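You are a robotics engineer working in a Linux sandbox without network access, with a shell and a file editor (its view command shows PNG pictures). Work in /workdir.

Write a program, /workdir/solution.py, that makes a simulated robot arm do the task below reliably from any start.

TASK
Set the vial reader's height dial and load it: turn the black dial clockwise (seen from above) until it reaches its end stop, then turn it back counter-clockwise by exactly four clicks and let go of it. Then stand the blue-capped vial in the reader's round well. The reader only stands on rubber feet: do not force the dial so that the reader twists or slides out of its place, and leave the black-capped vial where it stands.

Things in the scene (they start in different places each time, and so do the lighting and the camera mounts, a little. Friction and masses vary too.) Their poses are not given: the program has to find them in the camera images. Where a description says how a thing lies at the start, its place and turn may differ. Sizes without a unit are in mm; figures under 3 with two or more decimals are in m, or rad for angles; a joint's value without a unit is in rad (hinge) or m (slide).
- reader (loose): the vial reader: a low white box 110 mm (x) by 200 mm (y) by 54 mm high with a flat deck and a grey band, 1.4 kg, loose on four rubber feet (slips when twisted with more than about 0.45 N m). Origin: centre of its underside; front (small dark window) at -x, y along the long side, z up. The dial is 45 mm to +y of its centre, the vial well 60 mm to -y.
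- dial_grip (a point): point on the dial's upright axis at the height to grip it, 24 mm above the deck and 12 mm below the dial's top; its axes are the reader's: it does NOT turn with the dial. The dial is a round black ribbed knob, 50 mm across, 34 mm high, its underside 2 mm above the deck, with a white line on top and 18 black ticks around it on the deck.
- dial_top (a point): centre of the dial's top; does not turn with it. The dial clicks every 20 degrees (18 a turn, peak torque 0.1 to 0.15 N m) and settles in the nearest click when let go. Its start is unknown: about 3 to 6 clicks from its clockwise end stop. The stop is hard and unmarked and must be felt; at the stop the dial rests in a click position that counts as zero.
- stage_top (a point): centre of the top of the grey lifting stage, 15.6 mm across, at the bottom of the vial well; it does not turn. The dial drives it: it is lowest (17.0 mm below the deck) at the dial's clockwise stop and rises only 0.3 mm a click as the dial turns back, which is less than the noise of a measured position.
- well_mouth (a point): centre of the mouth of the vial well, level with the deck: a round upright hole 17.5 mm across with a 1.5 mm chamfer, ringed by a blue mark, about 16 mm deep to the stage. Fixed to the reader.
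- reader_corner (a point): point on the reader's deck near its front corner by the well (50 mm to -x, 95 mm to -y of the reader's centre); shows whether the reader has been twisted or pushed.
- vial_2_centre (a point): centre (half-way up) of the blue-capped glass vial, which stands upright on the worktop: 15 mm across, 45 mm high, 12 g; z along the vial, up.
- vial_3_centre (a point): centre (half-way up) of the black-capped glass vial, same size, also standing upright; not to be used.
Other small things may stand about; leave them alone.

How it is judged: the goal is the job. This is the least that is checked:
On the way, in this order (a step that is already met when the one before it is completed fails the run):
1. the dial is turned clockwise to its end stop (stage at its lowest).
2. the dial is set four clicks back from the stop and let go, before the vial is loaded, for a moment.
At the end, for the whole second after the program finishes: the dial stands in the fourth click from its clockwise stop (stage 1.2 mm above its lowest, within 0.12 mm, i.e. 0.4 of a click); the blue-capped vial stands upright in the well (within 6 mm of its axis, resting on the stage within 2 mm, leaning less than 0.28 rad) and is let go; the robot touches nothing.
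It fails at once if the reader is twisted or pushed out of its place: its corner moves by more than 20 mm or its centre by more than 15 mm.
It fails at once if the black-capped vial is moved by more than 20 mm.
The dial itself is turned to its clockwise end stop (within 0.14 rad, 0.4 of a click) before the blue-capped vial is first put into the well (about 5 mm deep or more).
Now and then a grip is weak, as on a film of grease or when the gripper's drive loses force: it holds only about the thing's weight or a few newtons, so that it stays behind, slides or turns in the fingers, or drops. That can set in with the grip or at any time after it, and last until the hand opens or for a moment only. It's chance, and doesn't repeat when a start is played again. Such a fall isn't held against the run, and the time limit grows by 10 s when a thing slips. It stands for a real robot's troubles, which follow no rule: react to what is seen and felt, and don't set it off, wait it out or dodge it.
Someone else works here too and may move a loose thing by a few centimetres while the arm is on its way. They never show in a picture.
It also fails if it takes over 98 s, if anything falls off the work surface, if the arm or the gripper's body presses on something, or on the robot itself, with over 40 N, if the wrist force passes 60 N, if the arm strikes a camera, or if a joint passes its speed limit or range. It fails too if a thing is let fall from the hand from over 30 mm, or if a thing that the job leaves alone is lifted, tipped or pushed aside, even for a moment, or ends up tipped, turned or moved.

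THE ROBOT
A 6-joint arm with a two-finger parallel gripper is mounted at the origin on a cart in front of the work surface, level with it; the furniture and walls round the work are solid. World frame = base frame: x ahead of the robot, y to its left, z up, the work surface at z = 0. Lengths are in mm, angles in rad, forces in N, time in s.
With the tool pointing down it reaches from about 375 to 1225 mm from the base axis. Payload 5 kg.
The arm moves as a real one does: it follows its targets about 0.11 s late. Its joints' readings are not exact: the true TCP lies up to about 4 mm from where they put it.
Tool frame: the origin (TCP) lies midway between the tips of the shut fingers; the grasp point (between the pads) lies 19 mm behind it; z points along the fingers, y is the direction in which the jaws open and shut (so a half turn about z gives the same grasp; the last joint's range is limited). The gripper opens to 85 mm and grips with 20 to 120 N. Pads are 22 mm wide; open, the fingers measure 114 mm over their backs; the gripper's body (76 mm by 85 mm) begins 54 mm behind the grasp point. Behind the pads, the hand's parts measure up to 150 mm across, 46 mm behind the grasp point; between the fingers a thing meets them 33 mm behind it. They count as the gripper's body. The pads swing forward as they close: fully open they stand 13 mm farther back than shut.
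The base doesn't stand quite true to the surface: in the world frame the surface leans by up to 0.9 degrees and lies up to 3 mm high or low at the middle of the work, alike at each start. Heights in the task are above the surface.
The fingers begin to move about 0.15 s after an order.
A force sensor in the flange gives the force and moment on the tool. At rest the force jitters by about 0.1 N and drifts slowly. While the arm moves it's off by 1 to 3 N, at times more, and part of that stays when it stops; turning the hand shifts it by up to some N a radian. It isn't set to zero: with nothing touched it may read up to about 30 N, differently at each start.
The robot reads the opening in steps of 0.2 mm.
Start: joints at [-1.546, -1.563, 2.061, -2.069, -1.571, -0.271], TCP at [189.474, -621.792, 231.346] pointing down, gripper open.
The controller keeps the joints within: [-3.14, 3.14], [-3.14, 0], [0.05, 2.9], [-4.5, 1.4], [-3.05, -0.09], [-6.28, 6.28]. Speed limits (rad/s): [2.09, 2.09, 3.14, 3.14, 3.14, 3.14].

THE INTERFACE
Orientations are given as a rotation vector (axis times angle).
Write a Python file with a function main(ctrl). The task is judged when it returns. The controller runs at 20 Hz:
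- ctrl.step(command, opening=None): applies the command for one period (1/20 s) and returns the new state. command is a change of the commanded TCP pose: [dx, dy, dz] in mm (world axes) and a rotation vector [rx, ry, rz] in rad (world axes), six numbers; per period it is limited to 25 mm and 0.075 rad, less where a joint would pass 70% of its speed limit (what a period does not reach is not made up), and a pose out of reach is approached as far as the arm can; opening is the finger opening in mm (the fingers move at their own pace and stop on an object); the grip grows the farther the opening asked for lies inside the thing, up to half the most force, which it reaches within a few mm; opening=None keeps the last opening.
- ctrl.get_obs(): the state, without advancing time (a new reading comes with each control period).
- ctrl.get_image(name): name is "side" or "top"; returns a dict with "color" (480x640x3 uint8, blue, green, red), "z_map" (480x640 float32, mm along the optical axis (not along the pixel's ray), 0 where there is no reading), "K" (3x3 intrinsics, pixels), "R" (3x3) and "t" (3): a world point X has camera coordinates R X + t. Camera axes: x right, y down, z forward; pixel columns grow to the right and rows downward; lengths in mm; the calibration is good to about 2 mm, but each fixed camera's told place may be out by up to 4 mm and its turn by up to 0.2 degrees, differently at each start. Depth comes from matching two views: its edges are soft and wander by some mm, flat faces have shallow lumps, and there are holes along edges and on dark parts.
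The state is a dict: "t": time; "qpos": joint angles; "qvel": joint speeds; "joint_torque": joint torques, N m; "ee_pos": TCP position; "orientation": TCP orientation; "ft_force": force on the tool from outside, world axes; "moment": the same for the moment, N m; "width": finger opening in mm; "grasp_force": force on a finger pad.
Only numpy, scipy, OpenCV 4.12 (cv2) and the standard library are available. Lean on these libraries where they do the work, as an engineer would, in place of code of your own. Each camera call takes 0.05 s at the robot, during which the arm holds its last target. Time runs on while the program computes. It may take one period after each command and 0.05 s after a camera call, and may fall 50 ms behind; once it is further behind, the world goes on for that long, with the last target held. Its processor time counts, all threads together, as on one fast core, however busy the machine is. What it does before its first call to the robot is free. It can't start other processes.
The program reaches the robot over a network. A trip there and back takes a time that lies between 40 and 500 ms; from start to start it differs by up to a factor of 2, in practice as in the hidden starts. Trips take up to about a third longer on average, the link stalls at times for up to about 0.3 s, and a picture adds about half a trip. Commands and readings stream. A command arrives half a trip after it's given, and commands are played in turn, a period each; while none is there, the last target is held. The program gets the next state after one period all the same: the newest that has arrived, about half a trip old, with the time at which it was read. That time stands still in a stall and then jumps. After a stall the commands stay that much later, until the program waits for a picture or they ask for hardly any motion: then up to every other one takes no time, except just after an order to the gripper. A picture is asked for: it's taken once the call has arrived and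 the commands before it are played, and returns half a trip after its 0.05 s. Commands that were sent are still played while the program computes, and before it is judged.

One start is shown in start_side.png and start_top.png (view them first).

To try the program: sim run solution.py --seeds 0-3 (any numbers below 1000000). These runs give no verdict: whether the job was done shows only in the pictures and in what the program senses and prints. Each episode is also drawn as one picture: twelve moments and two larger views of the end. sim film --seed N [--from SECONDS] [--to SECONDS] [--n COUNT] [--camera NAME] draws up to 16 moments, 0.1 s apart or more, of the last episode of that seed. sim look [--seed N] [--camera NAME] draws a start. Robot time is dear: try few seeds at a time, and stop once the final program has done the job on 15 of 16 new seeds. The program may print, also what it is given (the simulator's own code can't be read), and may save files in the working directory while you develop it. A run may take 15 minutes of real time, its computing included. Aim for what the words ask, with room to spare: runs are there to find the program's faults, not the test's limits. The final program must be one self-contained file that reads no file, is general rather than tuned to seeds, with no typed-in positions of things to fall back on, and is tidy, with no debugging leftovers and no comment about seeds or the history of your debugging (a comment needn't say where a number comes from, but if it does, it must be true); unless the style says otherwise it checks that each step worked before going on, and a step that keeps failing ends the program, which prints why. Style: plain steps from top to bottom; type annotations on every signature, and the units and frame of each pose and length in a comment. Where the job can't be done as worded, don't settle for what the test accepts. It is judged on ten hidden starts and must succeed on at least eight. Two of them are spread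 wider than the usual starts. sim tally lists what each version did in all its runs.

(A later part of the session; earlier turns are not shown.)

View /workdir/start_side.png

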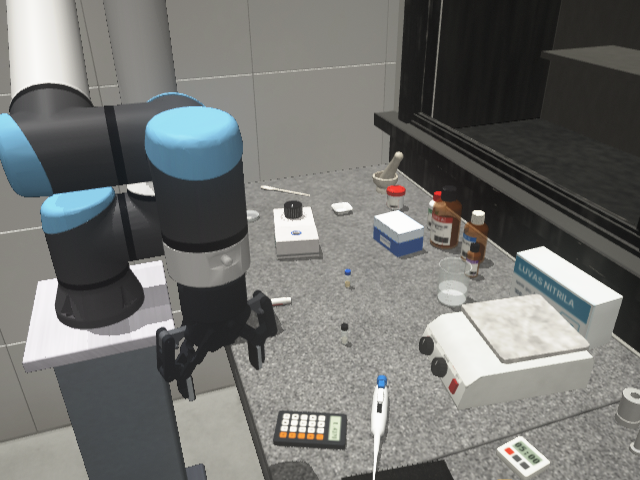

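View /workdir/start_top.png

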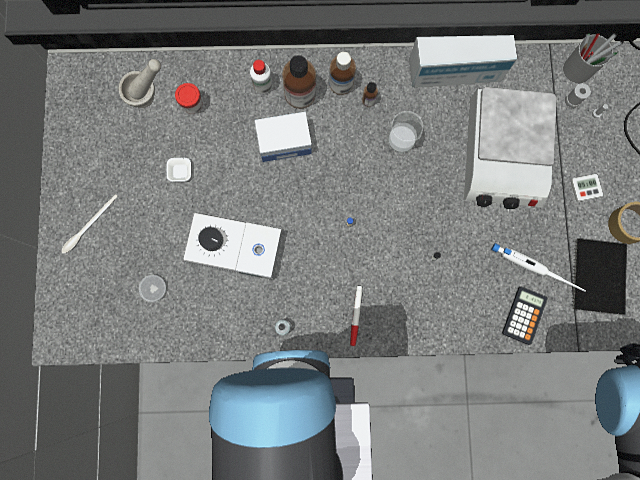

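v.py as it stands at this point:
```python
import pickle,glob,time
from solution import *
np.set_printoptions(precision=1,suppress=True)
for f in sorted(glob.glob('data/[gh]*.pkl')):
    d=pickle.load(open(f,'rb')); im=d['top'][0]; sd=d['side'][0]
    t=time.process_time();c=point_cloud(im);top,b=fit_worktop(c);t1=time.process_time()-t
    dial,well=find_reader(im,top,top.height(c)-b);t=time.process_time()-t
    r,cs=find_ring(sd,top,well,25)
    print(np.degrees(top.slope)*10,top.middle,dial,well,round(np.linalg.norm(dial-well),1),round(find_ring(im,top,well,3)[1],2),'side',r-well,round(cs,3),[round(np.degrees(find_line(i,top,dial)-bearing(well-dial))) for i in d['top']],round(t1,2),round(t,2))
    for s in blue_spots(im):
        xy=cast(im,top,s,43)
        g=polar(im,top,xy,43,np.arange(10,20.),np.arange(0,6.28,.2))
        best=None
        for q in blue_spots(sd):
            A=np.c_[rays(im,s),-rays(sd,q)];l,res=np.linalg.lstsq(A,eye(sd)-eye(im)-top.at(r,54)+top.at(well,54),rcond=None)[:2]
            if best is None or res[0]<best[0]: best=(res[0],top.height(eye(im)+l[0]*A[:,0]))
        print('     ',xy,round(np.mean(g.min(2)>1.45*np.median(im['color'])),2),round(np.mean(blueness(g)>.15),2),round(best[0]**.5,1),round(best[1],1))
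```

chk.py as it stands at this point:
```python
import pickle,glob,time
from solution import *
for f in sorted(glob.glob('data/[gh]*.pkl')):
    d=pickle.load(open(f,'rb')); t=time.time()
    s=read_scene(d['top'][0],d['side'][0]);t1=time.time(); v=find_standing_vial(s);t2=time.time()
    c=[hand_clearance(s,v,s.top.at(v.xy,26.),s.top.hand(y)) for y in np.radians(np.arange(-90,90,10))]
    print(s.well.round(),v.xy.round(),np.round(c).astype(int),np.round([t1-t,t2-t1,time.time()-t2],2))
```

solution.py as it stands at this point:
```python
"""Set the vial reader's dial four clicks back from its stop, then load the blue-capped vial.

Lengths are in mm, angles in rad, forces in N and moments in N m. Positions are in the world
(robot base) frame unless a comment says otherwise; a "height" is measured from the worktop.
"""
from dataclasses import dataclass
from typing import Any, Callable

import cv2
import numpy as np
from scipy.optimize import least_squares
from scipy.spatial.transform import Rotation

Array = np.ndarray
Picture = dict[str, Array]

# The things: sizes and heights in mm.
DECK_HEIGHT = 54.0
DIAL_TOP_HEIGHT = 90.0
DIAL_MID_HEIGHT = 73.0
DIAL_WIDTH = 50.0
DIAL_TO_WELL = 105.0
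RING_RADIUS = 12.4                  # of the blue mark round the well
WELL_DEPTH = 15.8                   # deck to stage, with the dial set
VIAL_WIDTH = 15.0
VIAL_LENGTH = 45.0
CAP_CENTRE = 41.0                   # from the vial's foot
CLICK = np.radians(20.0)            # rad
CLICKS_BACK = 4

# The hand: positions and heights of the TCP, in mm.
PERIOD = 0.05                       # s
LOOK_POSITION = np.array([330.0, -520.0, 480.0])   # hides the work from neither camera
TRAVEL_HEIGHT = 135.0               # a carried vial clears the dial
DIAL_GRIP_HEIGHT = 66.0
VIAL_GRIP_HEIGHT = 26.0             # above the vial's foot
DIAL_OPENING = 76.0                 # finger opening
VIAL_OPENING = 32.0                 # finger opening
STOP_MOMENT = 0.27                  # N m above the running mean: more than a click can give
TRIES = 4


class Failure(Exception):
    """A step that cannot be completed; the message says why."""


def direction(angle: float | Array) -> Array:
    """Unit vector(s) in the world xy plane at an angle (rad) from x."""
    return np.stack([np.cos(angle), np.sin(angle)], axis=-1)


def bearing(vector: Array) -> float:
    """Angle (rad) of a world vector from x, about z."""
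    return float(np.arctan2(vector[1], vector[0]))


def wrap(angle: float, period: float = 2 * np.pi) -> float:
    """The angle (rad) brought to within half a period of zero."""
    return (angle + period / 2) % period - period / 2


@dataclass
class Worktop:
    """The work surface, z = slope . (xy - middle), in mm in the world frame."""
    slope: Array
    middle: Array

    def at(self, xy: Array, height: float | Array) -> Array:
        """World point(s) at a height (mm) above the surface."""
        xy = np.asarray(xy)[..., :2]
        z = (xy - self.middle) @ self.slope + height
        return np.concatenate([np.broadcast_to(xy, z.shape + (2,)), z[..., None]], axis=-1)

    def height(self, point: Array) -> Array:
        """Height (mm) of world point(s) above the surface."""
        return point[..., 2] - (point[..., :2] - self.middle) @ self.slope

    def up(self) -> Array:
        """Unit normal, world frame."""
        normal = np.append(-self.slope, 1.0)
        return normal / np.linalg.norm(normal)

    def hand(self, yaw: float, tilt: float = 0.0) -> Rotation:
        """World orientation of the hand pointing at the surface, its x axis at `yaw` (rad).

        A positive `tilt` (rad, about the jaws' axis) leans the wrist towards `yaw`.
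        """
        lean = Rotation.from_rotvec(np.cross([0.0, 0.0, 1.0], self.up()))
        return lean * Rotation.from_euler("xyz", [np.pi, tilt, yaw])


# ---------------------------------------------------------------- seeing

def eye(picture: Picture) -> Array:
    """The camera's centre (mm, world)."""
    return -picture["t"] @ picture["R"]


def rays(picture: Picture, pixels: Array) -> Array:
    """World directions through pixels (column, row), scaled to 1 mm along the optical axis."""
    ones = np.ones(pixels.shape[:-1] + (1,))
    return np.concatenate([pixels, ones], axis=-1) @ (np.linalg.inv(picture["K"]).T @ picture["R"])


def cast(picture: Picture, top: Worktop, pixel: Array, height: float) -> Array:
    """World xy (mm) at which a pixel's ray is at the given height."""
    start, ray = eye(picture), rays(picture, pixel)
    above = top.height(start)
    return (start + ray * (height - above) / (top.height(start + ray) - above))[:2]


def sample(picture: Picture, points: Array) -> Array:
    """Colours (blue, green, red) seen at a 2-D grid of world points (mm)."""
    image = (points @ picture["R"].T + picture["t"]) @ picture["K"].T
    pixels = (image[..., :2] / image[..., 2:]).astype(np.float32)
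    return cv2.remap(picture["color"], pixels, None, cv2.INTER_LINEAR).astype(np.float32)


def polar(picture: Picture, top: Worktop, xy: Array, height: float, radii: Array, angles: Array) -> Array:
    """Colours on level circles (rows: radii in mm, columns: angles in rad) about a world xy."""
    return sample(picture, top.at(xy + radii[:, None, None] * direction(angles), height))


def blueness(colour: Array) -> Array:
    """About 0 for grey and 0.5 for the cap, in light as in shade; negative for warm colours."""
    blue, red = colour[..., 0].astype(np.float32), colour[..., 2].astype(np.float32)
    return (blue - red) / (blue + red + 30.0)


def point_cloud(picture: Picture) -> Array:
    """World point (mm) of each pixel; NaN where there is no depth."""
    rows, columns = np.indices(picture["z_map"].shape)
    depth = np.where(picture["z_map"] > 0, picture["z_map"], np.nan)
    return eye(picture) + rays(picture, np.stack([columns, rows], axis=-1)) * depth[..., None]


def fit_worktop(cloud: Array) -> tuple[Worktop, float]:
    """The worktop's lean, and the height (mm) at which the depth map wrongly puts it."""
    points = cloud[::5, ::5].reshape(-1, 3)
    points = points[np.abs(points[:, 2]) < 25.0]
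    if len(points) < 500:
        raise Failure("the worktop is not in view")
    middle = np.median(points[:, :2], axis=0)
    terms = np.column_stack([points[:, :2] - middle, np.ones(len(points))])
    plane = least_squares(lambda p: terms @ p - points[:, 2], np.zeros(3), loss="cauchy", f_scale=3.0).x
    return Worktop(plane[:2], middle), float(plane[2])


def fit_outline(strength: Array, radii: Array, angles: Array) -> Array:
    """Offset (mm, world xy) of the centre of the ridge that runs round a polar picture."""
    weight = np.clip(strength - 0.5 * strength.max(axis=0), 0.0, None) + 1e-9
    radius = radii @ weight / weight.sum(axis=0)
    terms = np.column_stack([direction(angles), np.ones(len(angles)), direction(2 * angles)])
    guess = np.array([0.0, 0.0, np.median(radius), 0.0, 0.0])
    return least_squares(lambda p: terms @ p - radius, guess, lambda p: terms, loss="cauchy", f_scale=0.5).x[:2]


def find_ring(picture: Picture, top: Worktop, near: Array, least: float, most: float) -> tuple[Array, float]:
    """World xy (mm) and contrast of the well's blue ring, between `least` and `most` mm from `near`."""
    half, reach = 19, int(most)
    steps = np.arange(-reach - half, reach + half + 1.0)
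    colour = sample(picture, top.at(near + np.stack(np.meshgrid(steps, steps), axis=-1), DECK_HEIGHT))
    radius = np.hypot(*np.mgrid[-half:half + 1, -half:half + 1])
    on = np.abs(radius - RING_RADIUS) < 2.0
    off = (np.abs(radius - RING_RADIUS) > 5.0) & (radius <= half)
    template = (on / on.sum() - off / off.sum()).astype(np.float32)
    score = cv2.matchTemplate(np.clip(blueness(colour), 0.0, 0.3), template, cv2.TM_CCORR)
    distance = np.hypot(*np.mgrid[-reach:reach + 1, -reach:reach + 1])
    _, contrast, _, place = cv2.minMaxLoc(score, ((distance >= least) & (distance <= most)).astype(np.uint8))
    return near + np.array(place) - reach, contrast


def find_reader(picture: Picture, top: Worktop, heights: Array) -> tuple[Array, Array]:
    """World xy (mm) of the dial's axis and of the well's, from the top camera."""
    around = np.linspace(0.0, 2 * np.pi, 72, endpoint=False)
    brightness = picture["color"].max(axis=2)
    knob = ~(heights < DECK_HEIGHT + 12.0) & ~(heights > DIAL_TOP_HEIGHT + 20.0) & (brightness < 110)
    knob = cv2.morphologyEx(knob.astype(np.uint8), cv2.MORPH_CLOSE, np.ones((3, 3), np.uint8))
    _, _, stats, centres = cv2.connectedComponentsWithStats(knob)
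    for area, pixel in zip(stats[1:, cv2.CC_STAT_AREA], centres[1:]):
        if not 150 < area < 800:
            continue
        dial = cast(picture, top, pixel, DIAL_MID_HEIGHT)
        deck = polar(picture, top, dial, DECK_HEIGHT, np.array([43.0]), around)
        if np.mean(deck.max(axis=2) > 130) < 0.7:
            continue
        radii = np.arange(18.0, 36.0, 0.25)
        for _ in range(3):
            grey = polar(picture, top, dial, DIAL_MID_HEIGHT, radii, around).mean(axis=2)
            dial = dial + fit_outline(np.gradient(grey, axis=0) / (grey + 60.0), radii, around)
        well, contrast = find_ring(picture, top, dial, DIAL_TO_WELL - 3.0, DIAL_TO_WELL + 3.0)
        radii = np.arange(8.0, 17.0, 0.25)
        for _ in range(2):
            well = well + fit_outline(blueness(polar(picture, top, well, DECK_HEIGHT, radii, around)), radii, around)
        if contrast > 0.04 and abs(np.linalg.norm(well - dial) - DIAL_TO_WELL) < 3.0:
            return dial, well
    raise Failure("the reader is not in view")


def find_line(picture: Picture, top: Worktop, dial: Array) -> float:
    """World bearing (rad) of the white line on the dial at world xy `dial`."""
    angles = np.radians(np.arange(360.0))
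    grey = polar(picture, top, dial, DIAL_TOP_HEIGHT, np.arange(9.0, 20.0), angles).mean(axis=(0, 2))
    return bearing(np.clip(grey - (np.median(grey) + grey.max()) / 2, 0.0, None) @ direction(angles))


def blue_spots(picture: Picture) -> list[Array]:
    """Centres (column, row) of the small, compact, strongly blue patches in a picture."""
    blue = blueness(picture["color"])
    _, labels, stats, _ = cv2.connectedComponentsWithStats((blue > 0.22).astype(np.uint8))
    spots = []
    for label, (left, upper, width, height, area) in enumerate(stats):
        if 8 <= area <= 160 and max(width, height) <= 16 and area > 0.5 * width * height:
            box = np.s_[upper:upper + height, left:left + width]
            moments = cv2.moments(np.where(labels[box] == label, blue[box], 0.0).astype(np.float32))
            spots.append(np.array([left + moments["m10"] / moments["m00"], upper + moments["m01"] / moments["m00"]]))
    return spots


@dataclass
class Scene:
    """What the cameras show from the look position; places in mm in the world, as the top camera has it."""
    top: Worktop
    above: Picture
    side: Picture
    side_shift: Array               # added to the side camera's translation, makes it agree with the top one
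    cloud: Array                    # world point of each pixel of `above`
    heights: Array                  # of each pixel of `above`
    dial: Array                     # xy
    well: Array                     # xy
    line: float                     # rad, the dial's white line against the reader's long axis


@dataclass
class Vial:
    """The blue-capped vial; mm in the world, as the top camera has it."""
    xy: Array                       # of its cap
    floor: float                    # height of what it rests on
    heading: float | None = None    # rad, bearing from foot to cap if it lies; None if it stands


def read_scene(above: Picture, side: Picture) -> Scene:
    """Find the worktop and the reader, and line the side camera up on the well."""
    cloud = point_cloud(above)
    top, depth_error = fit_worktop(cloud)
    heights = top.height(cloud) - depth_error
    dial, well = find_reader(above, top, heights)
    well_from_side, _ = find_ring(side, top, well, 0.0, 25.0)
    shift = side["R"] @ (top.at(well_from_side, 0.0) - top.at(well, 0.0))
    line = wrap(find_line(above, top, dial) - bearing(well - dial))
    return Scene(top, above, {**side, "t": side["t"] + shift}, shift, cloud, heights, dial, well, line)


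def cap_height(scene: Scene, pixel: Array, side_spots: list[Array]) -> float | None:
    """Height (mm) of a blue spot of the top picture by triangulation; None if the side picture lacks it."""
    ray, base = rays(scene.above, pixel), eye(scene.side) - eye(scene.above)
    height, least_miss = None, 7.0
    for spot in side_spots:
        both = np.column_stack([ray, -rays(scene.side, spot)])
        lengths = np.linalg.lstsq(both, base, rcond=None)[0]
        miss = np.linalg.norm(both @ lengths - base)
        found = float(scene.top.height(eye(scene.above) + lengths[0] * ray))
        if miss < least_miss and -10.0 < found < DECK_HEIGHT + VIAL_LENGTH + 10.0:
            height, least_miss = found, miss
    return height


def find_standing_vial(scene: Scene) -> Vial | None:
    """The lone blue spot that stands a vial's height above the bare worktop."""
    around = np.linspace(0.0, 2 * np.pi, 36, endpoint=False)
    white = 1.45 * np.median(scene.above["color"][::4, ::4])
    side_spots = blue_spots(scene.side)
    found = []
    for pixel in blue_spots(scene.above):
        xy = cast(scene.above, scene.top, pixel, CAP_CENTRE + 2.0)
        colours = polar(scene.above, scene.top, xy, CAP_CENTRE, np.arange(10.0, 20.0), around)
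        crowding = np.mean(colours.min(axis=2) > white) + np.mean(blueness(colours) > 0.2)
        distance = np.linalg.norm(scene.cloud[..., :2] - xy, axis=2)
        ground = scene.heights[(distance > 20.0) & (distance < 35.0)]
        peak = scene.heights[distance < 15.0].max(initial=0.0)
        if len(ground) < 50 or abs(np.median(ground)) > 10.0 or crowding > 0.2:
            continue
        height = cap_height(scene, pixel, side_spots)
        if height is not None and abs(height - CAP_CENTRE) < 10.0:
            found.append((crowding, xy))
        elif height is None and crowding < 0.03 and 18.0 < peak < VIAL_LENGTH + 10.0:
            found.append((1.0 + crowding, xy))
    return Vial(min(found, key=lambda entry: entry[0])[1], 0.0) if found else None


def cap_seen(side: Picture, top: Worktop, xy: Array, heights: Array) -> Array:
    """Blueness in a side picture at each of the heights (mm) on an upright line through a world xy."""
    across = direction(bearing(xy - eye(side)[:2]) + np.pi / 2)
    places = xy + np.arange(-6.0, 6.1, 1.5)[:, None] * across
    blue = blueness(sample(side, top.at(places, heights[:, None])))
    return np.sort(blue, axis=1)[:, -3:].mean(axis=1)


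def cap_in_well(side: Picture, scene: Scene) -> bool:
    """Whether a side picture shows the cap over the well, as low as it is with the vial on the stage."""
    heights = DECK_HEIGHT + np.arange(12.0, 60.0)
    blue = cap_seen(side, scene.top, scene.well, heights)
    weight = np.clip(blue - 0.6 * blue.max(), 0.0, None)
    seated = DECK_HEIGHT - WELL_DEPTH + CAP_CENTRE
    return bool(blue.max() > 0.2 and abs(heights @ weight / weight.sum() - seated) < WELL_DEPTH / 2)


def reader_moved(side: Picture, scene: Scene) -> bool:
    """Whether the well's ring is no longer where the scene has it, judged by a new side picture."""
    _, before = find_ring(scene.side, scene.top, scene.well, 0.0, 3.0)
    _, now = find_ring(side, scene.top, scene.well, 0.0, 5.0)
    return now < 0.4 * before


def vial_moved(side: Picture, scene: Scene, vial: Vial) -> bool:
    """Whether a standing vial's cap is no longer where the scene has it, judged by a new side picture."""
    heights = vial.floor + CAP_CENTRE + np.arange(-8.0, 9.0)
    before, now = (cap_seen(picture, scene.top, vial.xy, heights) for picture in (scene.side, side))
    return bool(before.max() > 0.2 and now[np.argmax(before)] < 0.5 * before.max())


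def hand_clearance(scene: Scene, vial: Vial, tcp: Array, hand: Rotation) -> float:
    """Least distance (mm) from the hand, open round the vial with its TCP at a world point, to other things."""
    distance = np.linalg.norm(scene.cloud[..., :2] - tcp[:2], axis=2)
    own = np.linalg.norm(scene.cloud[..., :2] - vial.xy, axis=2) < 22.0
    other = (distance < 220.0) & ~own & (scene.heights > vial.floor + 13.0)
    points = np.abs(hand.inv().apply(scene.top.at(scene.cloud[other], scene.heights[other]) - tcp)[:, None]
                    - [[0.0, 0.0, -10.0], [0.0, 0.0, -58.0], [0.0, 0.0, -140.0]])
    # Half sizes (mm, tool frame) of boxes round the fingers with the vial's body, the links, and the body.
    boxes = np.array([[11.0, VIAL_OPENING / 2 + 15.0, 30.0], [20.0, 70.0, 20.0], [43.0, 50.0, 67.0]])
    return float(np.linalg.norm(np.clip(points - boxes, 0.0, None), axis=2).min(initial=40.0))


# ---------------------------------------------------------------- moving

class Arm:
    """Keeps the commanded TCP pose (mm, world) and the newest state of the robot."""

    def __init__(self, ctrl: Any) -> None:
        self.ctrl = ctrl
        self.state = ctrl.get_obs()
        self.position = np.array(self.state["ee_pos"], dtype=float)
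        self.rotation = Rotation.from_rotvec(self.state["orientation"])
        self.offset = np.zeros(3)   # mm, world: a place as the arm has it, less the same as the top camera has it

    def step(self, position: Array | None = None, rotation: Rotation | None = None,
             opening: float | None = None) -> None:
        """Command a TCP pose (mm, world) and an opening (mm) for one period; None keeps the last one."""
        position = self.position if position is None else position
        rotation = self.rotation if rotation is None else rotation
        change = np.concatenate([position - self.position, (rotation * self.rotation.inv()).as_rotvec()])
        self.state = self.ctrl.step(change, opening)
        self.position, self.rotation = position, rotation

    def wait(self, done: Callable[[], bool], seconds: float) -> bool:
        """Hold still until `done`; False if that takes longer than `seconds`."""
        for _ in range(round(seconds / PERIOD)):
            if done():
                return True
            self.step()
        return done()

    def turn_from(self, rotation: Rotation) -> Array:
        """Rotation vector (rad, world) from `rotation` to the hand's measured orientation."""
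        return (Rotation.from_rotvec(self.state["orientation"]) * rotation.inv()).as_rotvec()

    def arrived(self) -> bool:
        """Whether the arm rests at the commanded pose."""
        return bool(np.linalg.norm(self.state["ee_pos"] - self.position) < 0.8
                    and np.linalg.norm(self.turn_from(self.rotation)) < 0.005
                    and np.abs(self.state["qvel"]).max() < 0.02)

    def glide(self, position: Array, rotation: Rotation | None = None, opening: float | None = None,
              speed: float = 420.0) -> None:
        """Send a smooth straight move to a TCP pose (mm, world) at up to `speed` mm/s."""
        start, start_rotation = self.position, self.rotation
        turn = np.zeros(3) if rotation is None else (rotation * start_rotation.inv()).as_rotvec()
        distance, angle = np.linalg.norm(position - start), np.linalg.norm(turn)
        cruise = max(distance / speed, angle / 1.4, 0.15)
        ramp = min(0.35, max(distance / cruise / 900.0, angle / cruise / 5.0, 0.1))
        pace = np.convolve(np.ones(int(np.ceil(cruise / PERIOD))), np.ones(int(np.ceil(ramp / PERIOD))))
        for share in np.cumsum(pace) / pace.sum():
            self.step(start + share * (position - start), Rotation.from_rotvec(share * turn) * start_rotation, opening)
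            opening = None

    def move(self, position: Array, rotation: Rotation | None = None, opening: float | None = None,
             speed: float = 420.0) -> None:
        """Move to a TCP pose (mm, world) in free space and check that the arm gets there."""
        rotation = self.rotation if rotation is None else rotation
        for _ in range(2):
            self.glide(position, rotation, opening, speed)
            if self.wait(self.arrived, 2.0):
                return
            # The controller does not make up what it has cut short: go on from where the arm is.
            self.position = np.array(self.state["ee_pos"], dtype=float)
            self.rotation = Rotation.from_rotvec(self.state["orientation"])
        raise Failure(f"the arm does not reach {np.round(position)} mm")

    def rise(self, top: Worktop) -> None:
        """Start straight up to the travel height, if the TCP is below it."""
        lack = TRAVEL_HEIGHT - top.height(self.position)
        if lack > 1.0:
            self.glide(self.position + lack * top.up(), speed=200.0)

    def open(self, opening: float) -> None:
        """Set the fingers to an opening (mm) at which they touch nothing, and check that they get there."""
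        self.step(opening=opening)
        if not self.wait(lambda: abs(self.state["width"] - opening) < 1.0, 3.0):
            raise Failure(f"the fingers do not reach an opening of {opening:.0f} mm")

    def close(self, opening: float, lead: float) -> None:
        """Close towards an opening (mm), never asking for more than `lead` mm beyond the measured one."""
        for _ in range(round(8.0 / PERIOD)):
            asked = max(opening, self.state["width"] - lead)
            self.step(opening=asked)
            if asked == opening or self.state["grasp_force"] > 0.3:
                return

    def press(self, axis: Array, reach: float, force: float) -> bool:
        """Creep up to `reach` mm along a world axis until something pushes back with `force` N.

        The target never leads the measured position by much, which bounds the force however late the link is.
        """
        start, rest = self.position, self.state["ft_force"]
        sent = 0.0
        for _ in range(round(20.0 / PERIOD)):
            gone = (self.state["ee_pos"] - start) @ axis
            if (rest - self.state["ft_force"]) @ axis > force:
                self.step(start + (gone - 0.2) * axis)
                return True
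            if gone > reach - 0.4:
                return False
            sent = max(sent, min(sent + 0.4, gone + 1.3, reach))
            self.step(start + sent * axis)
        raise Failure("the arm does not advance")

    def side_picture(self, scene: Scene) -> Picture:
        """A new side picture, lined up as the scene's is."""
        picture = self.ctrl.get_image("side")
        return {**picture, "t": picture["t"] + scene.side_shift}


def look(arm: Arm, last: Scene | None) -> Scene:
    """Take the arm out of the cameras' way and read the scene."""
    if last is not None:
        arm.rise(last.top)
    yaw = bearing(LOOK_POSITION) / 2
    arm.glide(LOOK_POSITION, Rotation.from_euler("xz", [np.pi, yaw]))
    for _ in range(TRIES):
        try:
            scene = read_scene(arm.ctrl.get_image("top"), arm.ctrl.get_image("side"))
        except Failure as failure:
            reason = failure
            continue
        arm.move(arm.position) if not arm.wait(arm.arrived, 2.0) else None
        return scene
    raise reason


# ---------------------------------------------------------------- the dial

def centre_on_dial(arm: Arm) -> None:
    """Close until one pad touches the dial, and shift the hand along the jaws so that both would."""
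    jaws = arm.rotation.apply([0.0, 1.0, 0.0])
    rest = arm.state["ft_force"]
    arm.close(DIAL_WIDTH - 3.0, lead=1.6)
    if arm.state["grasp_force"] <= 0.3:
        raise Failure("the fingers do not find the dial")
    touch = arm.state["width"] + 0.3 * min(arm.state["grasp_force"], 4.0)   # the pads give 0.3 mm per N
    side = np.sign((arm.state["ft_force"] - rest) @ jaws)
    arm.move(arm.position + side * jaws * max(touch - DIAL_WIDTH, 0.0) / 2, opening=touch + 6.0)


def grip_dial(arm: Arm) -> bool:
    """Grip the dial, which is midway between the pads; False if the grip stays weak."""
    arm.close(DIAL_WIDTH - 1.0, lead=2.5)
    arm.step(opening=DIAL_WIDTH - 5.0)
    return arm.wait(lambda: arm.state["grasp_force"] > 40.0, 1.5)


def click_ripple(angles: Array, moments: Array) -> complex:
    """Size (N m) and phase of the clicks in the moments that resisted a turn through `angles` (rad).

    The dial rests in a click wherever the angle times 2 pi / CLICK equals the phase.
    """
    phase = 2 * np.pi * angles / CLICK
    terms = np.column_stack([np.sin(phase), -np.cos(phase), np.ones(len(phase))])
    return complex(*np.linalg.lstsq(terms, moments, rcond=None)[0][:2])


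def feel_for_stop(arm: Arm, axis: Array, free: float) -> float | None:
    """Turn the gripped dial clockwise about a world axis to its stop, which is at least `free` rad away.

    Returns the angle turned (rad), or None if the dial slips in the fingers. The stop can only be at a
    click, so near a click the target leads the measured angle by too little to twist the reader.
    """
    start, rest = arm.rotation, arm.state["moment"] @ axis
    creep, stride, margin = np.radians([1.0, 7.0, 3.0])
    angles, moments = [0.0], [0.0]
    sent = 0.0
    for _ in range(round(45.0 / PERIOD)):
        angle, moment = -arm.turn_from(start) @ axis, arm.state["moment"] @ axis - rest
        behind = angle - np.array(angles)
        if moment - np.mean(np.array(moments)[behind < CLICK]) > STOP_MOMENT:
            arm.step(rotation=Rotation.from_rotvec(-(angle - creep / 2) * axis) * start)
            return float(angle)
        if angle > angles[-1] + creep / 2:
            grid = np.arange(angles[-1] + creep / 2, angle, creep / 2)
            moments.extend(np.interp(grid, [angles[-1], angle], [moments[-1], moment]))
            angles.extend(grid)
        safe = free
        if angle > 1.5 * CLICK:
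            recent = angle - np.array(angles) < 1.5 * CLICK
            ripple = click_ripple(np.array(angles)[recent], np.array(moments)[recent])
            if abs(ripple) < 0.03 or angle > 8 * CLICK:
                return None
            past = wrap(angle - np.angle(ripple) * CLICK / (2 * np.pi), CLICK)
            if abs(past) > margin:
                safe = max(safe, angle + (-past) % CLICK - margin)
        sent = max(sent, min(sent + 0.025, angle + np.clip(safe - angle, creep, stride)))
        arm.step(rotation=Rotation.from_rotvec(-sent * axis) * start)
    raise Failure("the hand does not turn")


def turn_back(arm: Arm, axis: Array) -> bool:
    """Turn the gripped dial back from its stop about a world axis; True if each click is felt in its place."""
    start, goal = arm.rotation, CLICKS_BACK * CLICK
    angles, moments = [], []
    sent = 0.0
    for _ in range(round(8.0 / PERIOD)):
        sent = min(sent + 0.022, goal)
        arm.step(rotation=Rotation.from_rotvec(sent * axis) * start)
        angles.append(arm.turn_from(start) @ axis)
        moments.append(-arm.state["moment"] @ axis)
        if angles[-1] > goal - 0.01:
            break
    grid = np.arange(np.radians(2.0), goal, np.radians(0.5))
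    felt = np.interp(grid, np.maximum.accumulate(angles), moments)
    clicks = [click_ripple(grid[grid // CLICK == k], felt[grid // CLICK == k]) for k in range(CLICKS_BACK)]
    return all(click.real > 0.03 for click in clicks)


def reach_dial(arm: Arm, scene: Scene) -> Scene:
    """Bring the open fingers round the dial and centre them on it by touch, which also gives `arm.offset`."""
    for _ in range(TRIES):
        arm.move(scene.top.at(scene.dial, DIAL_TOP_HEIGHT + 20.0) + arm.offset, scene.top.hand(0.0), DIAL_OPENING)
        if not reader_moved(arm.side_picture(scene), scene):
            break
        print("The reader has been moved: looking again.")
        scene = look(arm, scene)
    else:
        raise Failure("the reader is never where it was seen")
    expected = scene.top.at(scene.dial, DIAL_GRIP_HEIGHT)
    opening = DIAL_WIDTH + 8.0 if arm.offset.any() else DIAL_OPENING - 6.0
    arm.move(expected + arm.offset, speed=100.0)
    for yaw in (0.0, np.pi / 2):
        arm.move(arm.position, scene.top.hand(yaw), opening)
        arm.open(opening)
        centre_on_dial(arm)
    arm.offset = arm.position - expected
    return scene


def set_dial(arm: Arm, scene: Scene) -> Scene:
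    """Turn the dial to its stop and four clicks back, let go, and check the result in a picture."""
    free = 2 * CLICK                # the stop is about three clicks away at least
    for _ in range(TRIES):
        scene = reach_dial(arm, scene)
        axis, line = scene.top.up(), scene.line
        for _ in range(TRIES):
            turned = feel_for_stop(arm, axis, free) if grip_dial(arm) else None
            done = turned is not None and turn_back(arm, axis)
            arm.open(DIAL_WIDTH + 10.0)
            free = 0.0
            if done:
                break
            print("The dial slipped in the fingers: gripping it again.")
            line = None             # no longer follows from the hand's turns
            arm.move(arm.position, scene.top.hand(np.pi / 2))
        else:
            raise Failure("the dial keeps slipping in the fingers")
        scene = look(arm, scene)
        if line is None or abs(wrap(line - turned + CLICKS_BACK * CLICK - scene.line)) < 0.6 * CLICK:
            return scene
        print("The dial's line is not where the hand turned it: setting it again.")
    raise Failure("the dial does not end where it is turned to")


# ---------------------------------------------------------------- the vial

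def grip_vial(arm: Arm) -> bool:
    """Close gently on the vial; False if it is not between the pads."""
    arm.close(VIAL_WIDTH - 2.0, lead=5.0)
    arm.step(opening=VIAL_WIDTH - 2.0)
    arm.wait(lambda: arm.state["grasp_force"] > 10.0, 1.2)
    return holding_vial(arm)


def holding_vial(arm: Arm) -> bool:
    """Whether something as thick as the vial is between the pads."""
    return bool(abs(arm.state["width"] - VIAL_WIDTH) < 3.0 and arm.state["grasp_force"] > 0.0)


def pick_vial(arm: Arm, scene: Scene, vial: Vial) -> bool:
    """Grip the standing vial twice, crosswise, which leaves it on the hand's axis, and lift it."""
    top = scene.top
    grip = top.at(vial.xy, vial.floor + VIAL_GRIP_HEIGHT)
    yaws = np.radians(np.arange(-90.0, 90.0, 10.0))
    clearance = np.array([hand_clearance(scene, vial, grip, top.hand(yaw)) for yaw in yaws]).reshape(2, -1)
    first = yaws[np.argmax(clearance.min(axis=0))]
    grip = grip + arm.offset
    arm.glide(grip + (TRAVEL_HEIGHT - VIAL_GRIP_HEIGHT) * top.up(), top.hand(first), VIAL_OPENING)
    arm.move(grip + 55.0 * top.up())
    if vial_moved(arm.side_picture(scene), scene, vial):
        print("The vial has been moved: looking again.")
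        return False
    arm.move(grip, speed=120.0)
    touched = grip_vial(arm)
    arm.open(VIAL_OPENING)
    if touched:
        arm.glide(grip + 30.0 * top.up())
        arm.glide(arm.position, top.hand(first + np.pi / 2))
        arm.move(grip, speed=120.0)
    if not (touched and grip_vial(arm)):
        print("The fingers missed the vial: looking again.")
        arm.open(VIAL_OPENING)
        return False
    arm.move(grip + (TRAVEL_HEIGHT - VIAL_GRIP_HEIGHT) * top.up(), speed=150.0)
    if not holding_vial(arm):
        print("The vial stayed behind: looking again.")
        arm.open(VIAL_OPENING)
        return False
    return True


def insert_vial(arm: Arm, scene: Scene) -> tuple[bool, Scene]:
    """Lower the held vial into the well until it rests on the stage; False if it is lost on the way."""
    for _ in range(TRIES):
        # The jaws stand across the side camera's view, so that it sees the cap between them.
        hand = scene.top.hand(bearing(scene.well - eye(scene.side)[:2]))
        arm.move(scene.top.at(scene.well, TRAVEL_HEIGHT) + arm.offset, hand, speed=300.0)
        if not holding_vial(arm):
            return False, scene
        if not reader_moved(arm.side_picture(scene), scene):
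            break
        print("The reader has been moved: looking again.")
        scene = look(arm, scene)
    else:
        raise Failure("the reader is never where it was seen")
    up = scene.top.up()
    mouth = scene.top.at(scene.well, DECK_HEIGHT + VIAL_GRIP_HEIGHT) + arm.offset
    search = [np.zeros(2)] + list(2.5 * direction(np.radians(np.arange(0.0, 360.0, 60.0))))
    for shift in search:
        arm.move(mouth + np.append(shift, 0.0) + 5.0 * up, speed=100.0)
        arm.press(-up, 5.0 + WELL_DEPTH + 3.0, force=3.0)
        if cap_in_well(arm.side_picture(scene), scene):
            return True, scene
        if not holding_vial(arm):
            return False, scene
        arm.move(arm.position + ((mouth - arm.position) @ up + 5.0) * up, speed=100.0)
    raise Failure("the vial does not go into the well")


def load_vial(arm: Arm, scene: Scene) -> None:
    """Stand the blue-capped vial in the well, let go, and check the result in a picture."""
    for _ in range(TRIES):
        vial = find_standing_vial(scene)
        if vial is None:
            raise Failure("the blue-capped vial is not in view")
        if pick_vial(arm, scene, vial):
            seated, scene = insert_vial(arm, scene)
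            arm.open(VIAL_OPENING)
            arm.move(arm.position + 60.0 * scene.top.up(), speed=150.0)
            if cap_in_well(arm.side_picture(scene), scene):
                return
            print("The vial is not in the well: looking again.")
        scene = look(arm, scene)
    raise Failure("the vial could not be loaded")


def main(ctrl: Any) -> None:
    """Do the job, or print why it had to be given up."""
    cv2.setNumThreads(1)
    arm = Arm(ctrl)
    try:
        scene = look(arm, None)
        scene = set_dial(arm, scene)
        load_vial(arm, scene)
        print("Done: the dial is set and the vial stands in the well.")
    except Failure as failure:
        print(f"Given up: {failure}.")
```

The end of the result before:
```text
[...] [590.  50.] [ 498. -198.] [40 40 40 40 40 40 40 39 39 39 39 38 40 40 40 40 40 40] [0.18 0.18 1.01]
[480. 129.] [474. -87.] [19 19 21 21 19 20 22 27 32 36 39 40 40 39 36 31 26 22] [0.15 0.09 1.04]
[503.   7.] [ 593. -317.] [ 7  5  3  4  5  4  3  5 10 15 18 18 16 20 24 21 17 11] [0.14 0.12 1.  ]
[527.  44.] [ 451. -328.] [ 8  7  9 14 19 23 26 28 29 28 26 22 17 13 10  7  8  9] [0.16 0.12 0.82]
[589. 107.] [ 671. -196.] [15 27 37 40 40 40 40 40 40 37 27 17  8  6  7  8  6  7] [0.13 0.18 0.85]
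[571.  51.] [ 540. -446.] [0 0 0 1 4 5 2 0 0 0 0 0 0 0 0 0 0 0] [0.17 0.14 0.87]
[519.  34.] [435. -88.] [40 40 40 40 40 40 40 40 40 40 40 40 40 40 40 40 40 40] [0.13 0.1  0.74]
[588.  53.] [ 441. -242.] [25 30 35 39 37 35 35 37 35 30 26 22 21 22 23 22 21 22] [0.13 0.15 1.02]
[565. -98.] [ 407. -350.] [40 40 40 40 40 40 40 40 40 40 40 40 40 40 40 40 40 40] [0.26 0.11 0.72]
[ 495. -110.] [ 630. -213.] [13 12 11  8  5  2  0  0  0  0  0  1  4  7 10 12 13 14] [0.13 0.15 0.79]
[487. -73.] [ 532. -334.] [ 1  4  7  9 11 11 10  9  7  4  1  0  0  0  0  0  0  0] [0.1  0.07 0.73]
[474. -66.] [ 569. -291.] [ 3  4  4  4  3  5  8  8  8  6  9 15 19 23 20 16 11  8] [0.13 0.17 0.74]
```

```bash
cd /workdir; cat > v.py <<'E'
import pickle,glob,time
from solution import *
T=[]
for f in sorted(glob.glob('data/[gh]*.pkl')):
    d=pickle.load(open(f,'rb')); s=read_scene(d['top'][0],d['side'][0]); v=find_standing_vial(s)
    st=np.arange(-110,110.,.5); im=sample(s.above,s.top.at(v.xy+np.stack(np.meshgrid(st,st),-1),40.)).astype(np.uint8)
    m=(np.abs(s.cloud[...,:2]-v.xy).max(2)<110)&(s.heights>10)
    for p,h in zip(s.cloud[m],s.heights[m]):
        cv2.circle(im,tuple(((p[:2]-v.xy+110)*2).astype(int)),1,(255,255,0) if h<13 else (0,255,0) if h<20 else (0,255,255) if h<50 else (0,0,255),-1)
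    cv2.circle(im,(220,220),44,(255,0,255))
    T.append(im)
cv2.imwrite('pics/a.png',np.vstack([np.hstack(T[i:i+4]) for i in range(0,16,4)]))
E
python3 v.py
```

View /workdir/pics/a.png

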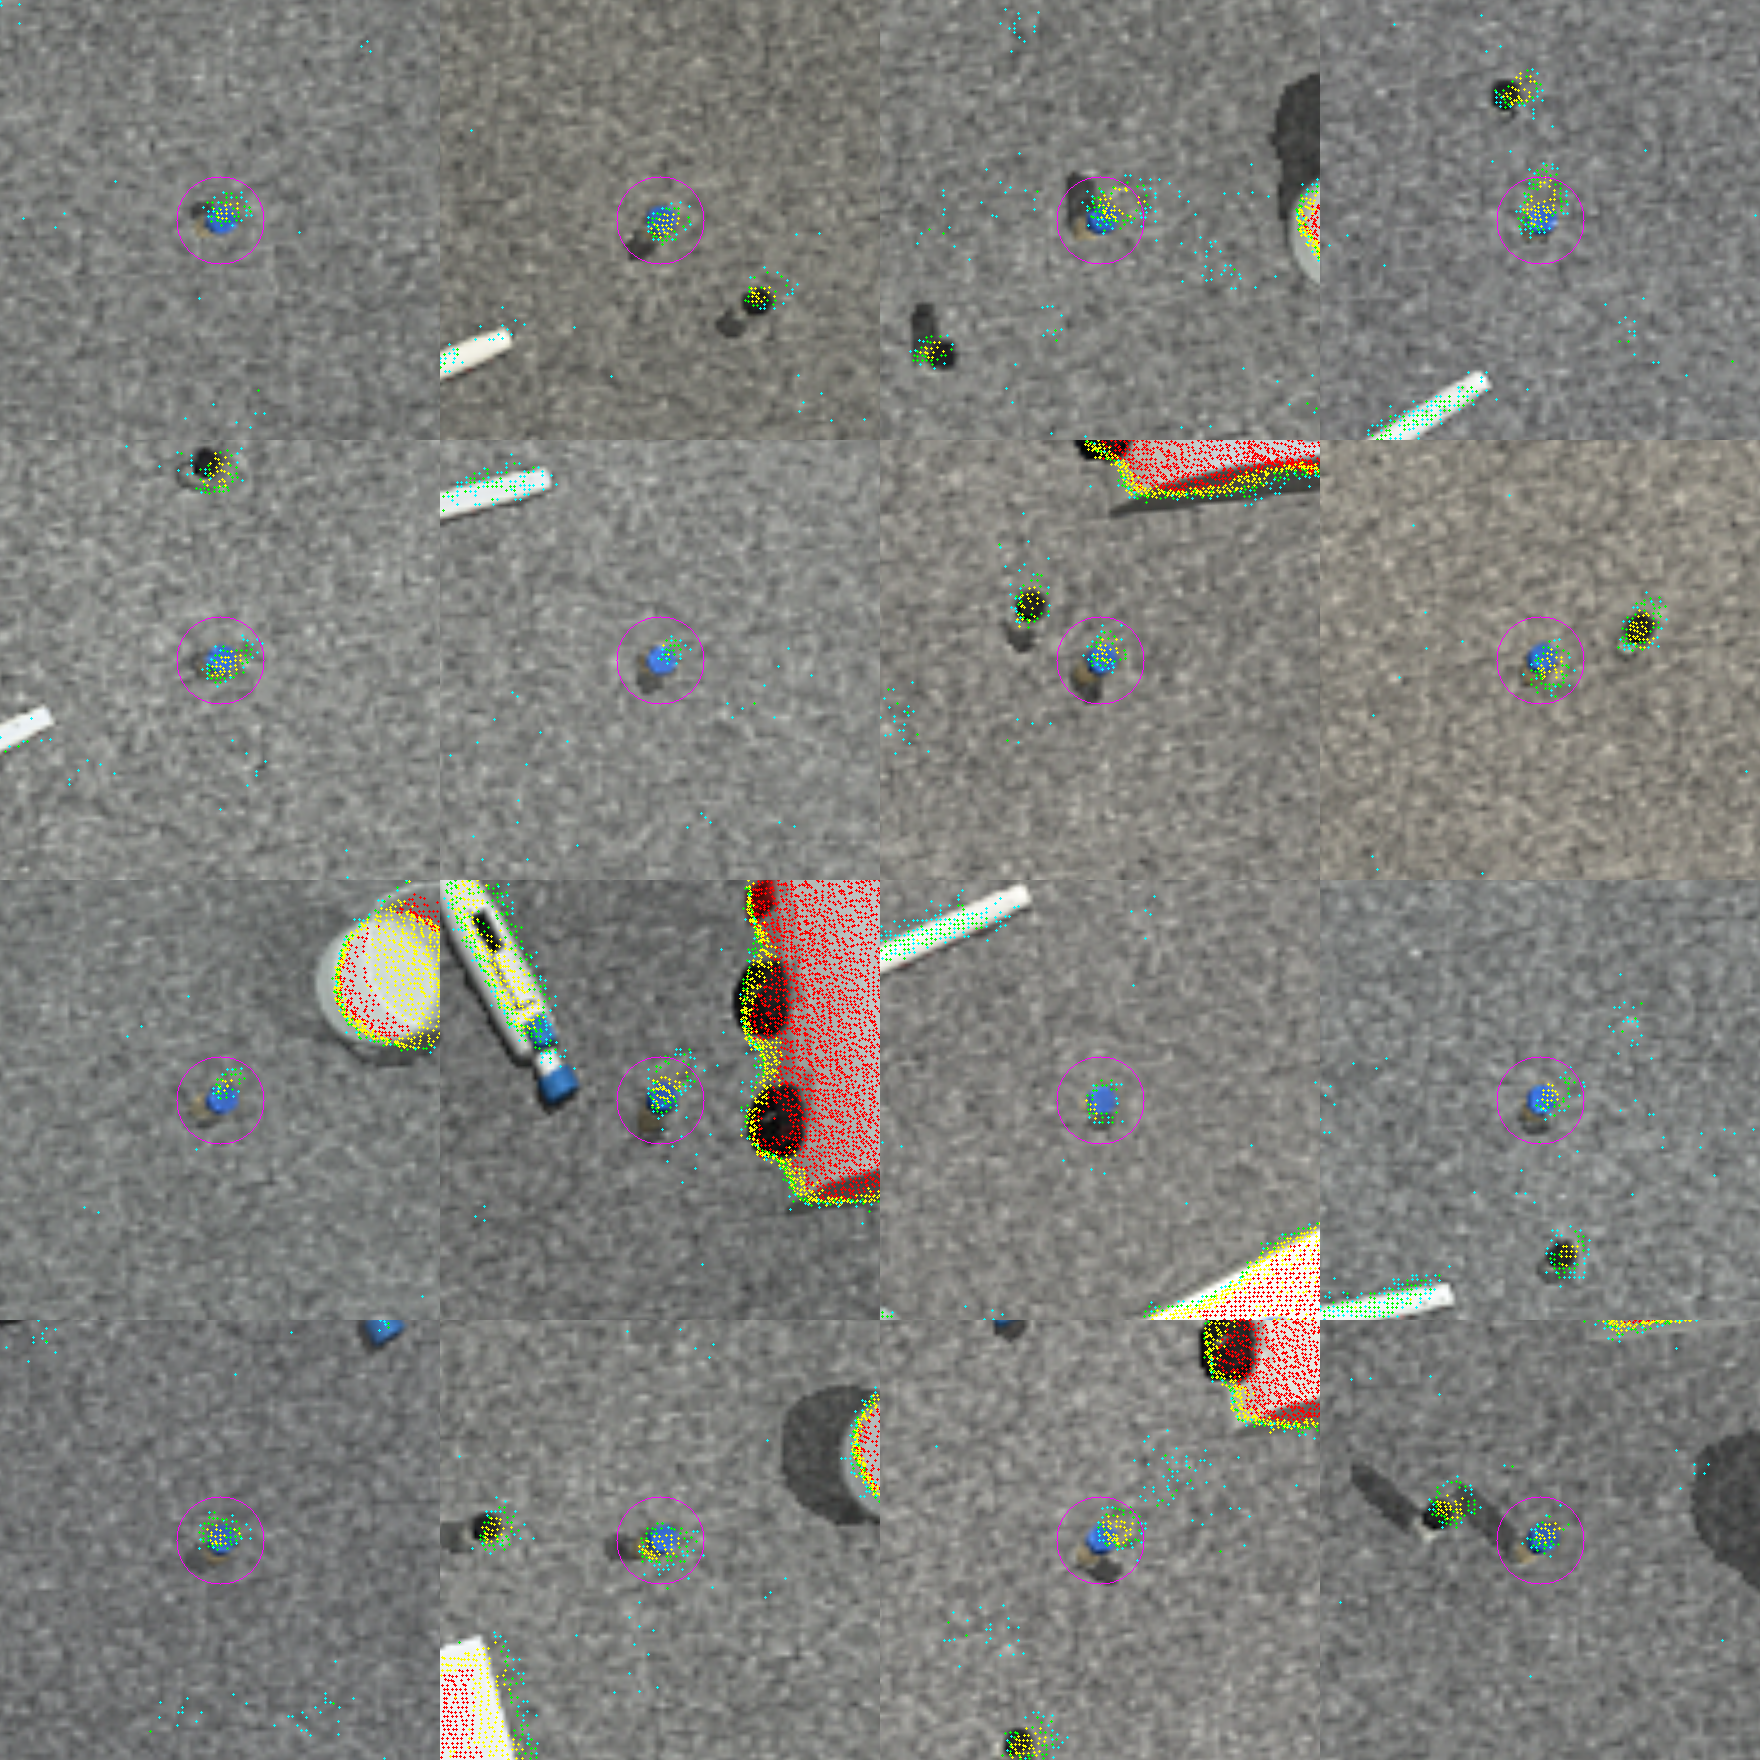

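```bash
cd /workdir; python3 - <<'E'
s=open('solution.py').read()
old=s[s.index("def hand_clearance("):s.index("# ---------------------------------------------------------------- moving")]
new='''def obstacles(scene: Scene, xy: Array, floor: float) -> Array:
    """World points (mm) of what rises above the height `floor` near a world xy, less the vial that is there."""
    heights = cv2.medianBlur(np.nan_to_num(scene.heights).astype(np.float32), 3)
    distance = np.linalg.norm(scene.cloud[..., :2] - xy, axis=2)
    other = (distance > 26.0) & (distance < 200.0) & (heights > floor + 15.0)
    return scene.top.at(scene.cloud[other], scene.heights[other])


def clearance(points: Array, tcp: Array, hand: Rotation) -> float:
    """Distance (mm, 40 at most) from world points to the hand at a world pose, open for the vial."""
    # Boxes in the tool frame (mm) round the fingers, their links and the gripper's body.
    centres = np.array([[0.0, 0.0, -12.0], [0.0, 0.0, -66.0], [0.0, 0.0, -140.0]])
    half_sizes = np.array([[11.0, VIAL_OPENING / 2 + 15.0, 30.0], [20.0, 68.0, 26.0], [38.0, 43.0, 67.0]])
    outside = np.abs(hand.inv().apply(points - tcp)[:, None] - centres) - half_sizes
    distances = np.linalg.norm(np.clip(outside, 0.0, None), axis=2).min(axis=1)
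    return float(np.sort(np.append(distances, [40.0] * 4))[3].clip(max=40.0))   # skips three stray points


'''
s=s.replace(old,new)
old=s[s.index("def pick_vial("):s.index("def insert_vial(")]
new='''def pick_vial(arm: Arm, scene: Scene, vial: Vial) -> bool:
    """Grip the standing vial and lift it; False if it is not in the hand.

    Where there is room it is gripped twice, crosswise, which leaves it on the hand's axis.
    """
    top = scene.top
    grip = top.at(vial.xy, vial.floor + VIAL_GRIP_HEIGHT)
    others = obstacles(scene, vial.xy, vial.floor)
    yaws = np.radians(np.arange(-90.0, 90.0, 10.0))
    room = np.array([clearance(others, grip, top.hand(yaw)) for yaw in yaws])
    pairs = room.reshape(2, -1).min(axis=0)
    yaws = yaws.reshape(2, -1)[:, np.argmax(pairs)] if pairs.max() > 7.0 else [yaws[np.argmax(room)]]
    grip = grip + arm.offset
    arm.glide(grip + (TRAVEL_HEIGHT - VIAL_GRIP_HEIGHT) * top.up(), top.hand(yaws[0]), VIAL_OPENING)
    arm.move(grip + 55.0 * top.up())
    if vial_moved(arm.side_picture(scene), scene, vial):
        print("The vial has been moved: looking again.")
        return False
    for number, yaw in enumerate(yaws):
        if number > 0:
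            arm.open(VIAL_OPENING)
            arm.glide(grip + 55.0 * top.up(), speed=200.0)
            arm.glide(arm.position, top.hand(yaw))
        arm.move(grip, speed=150.0)
        if not grip_vial(arm):
            print("The fingers missed the vial: looking again.")
            arm.open(VIAL_OPENING)
            return False
    arm.move(grip + (TRAVEL_HEIGHT - VIAL_GRIP_HEIGHT) * top.up(), speed=150.0)
    if not holding_vial(arm):
        print("The vial stayed behind: looking again.")
        arm.open(VIAL_OPENING)
        return False
    return True


'''
s=s.replace(old,new)
s=s.replace('''    search = [np.zeros(2)] + list(2.5 * direction(np.radians(np.arange(0.0, 360.0, 60.0))))
    for shift in search:
        arm.move(mouth + np.append(shift, 0.0) + 5.0 * up, speed=100.0)
''','''    # Shifts (mm, tool frame) to try; the vial's place is least sure along the pads (x).
    search = [(0, 0), (2.5, 0), (-2.5, 0), (0, 2.5), (0, -2.5), (5, 0), (-5, 0), (3, 3), (-3, -3), (3, -3), (-3, 3)]
    for shift in search:
        arm.move(mouth + hand.apply([*shift, 0.0]) + 5.0 * up, speed=100.0)
''')
s=s.replace('''    arm.glide(LOOK_POSITION, Rotation.from_euler("xz", [np.pi, yaw]))
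''','''    arm.move(LOOK_POSITION, Rotation.from_euler("xz", [np.pi, yaw]))
''')
s=s.replace('''            scene = read_scene(arm.ctrl.get_image("top"), arm.ctrl.get_image("side"))
        except Failure as failure:
            reason = failure
            continue
        arm.move(arm.position) if not arm.wait(arm.arrived, 2.0) else None
        return scene
''','''            return read_scene(arm.ctrl.get_image("top"), arm.ctrl.get_image("side"))
        except Failure as failure:
            reason = failure
''')
open('solution.py','w').write(s)
E
sed -i 's/c=\[hand_clearance(s,v,/o=obstacles(s,v.xy,0.);c=[clearance(o,/' chk.py; python3 chk.py; cat solution.py wrap.txt > t.py; sim run t.py --seeds 0-1
```

```text
[549. 110.] [ 595. -171.] [40 40 40 40 40 40 40 40 40 40 40 40 40 40 40 40 40 40] [0.6  0.16 0.05]
[612.  80.] [ 466. -199.] [29 27 26 27 28 26 26 27 31 35 40 40 40 40 40 40 38 34] [0.37 0.18 0.05]
[627.  37.] [ 625. -260.] [37 36 35 39 40 40 40 40 40 40 40 40 40 40 40 40 35 35] [0.33 0.11 0.06]
[553. -22.] [ 460. -259.] [40 40 39 35 31 28 27 28 29 28 27 28 31 36 40 40 40 40] [0.18 0.11 0.05]
[590.  50.] [ 498. -198.] [40 40 40 40 40 40 40 40 40 40 40 40 40 40 40 40 40 40] [0.18 0.2  0.04]
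[480. 129.] [474. -87.] [40 40 40 40 40 40 40 40 40 40 40 40 40 40 40 40 40 40] [0.18 0.1  0.04]
[503.   7.] [ 593. -317.] [10  7  9  9  8  7  9 13 16 20 22 22 20 23 26 24 19 15] [0.15 0.14 0.05]
[527.  44.] [ 451. -328.] [12 12 15 19 25 29 32 33 34 32 29 25 20 15 12 12 13 14] [0.14 0.11 0.04]
[589. 107.] [ 671. -196.] [20 29 40 40 40 40 40 40 40 40 29 19 12 10 11 10 10 13] [0.14 0.19 0.06]
[571.  51.] [ 540. -446.] [ 1  1  3  6  9 12 17 22 28 29 22 14  7  4  4  2  1  1] [0.26 0.18 0.07]
[519.  34.] [435. -88.] [40 40 40 40 40 40 40 40 40 40 40 40 40 40 40 40 40 40] [0.16 0.13 0.06]
[588.  53.] [ 441. -242.] [40 40 40 40 40 40 40 40 40 40 40 40 40 40 40 40 40 40] [0.18 0.15 0.04]
[565. -98.] [ 407. -350.] [40 40 40 40 40 40 40 40 40 40 40 40 40 40 40 40 40 40] [0.25 0.18 0.05]
[ 495. -110.] [ 630. -213.] [37 38 37 40 40 40 40 40 40 40 40 40 40 40 37 38 38 37] [0.16 0.14 0.05]
[487. -73.] [ 532. -334.] [40 40 40 40 40 40 40 40 40 40 37 35 31 31 33 32 31 36] [0.45 0.11 0.06]
[474. -66.] [ 569. -291.] [ 9  9  9 10  9 11 14 18 24 27 29 29 30 28 24 20 15 11] [0.16 0.22 0.07]
seed 0: ran (85.1 s, 0.34 s of it while the program computed)
  peaks (forces smoothed over 0.04 s; joint_speed as a share of its limit): {'wrist_N': 16.68, 'joint_speed': 0.43}
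  printed:
    1.4 look: dial [526.2 211.7] well [548.9 110. ] yaw -77.4 line 22.0
    15.8 reach_dial: [-0.8 -0.6 -0. ]
    28.2 feel_for_stop: 110.5
    31.8 turn_back: (False, [(0.03+0.02j), (0.09-0.03j), (0.09-0.05j), (0.09-0.03j)])
    The dial slipped in the fingers: gripping it again.
    51.4 feel_for_stop: 80.5
    54.8 turn_back: (True, [(0.07-0.02j), (0.09-0.02j), (0.08-0.03j), (0.06-0.01j)])
    58.3 look: dial [526.  211.6] well [548.8 110. ] yaw -77.3 line -9.2
    58.3 find_standing_vial: Vial(xy=array([ 594.91684105, -170.61232728]), floor=0.0, heading=None)
    69.5 pick_vial: True
    82.0 insert_vial: (True, 'depth', 15.8)
    Done: the dial is set and the vial stands in the well.
    log 6554
seed 1: ran (47.15 s, 0.21 s of it while the program computed)
  peaks (forces smoothed over 0.04 s; joint_speed as a share of its limit): {'wrist_N': 14.57, 'joint_speed': 0.45}
  printed:
    1.3 look: dial [593.2 182.9] well [612.1  79.6] yaw -79.6 line -8.0
    11.1 reach_dial: [ 5.6 -6.3  0. ]
    19.9 feel_for_stop: 80.5
    23.3 turn_back: (True, [(0.07-0.05j), (0.1-0.03j), (0.08-0.02j), (0.11-0.02j)])
    26.9 look: dial [593.2 182.8] well [612.1  79.6] yaw -79.6 line -7.9
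    26.9 find_standing_vial: Vial(xy=array([ 465.51755759, -199.43142454]), floor=0.0, heading=None)
    37.4 pick_vial: True
    44.2 insert_vial: (True, 'depth', 16.3)
    Done: the dial is set and the vial stands in the well.
    log 1762
seed 0 drawn, picture: /workdir/pics/film_19_0.png
seed 1 drawn, picture: /workdir/pics/film_19_1.png
2 run
```

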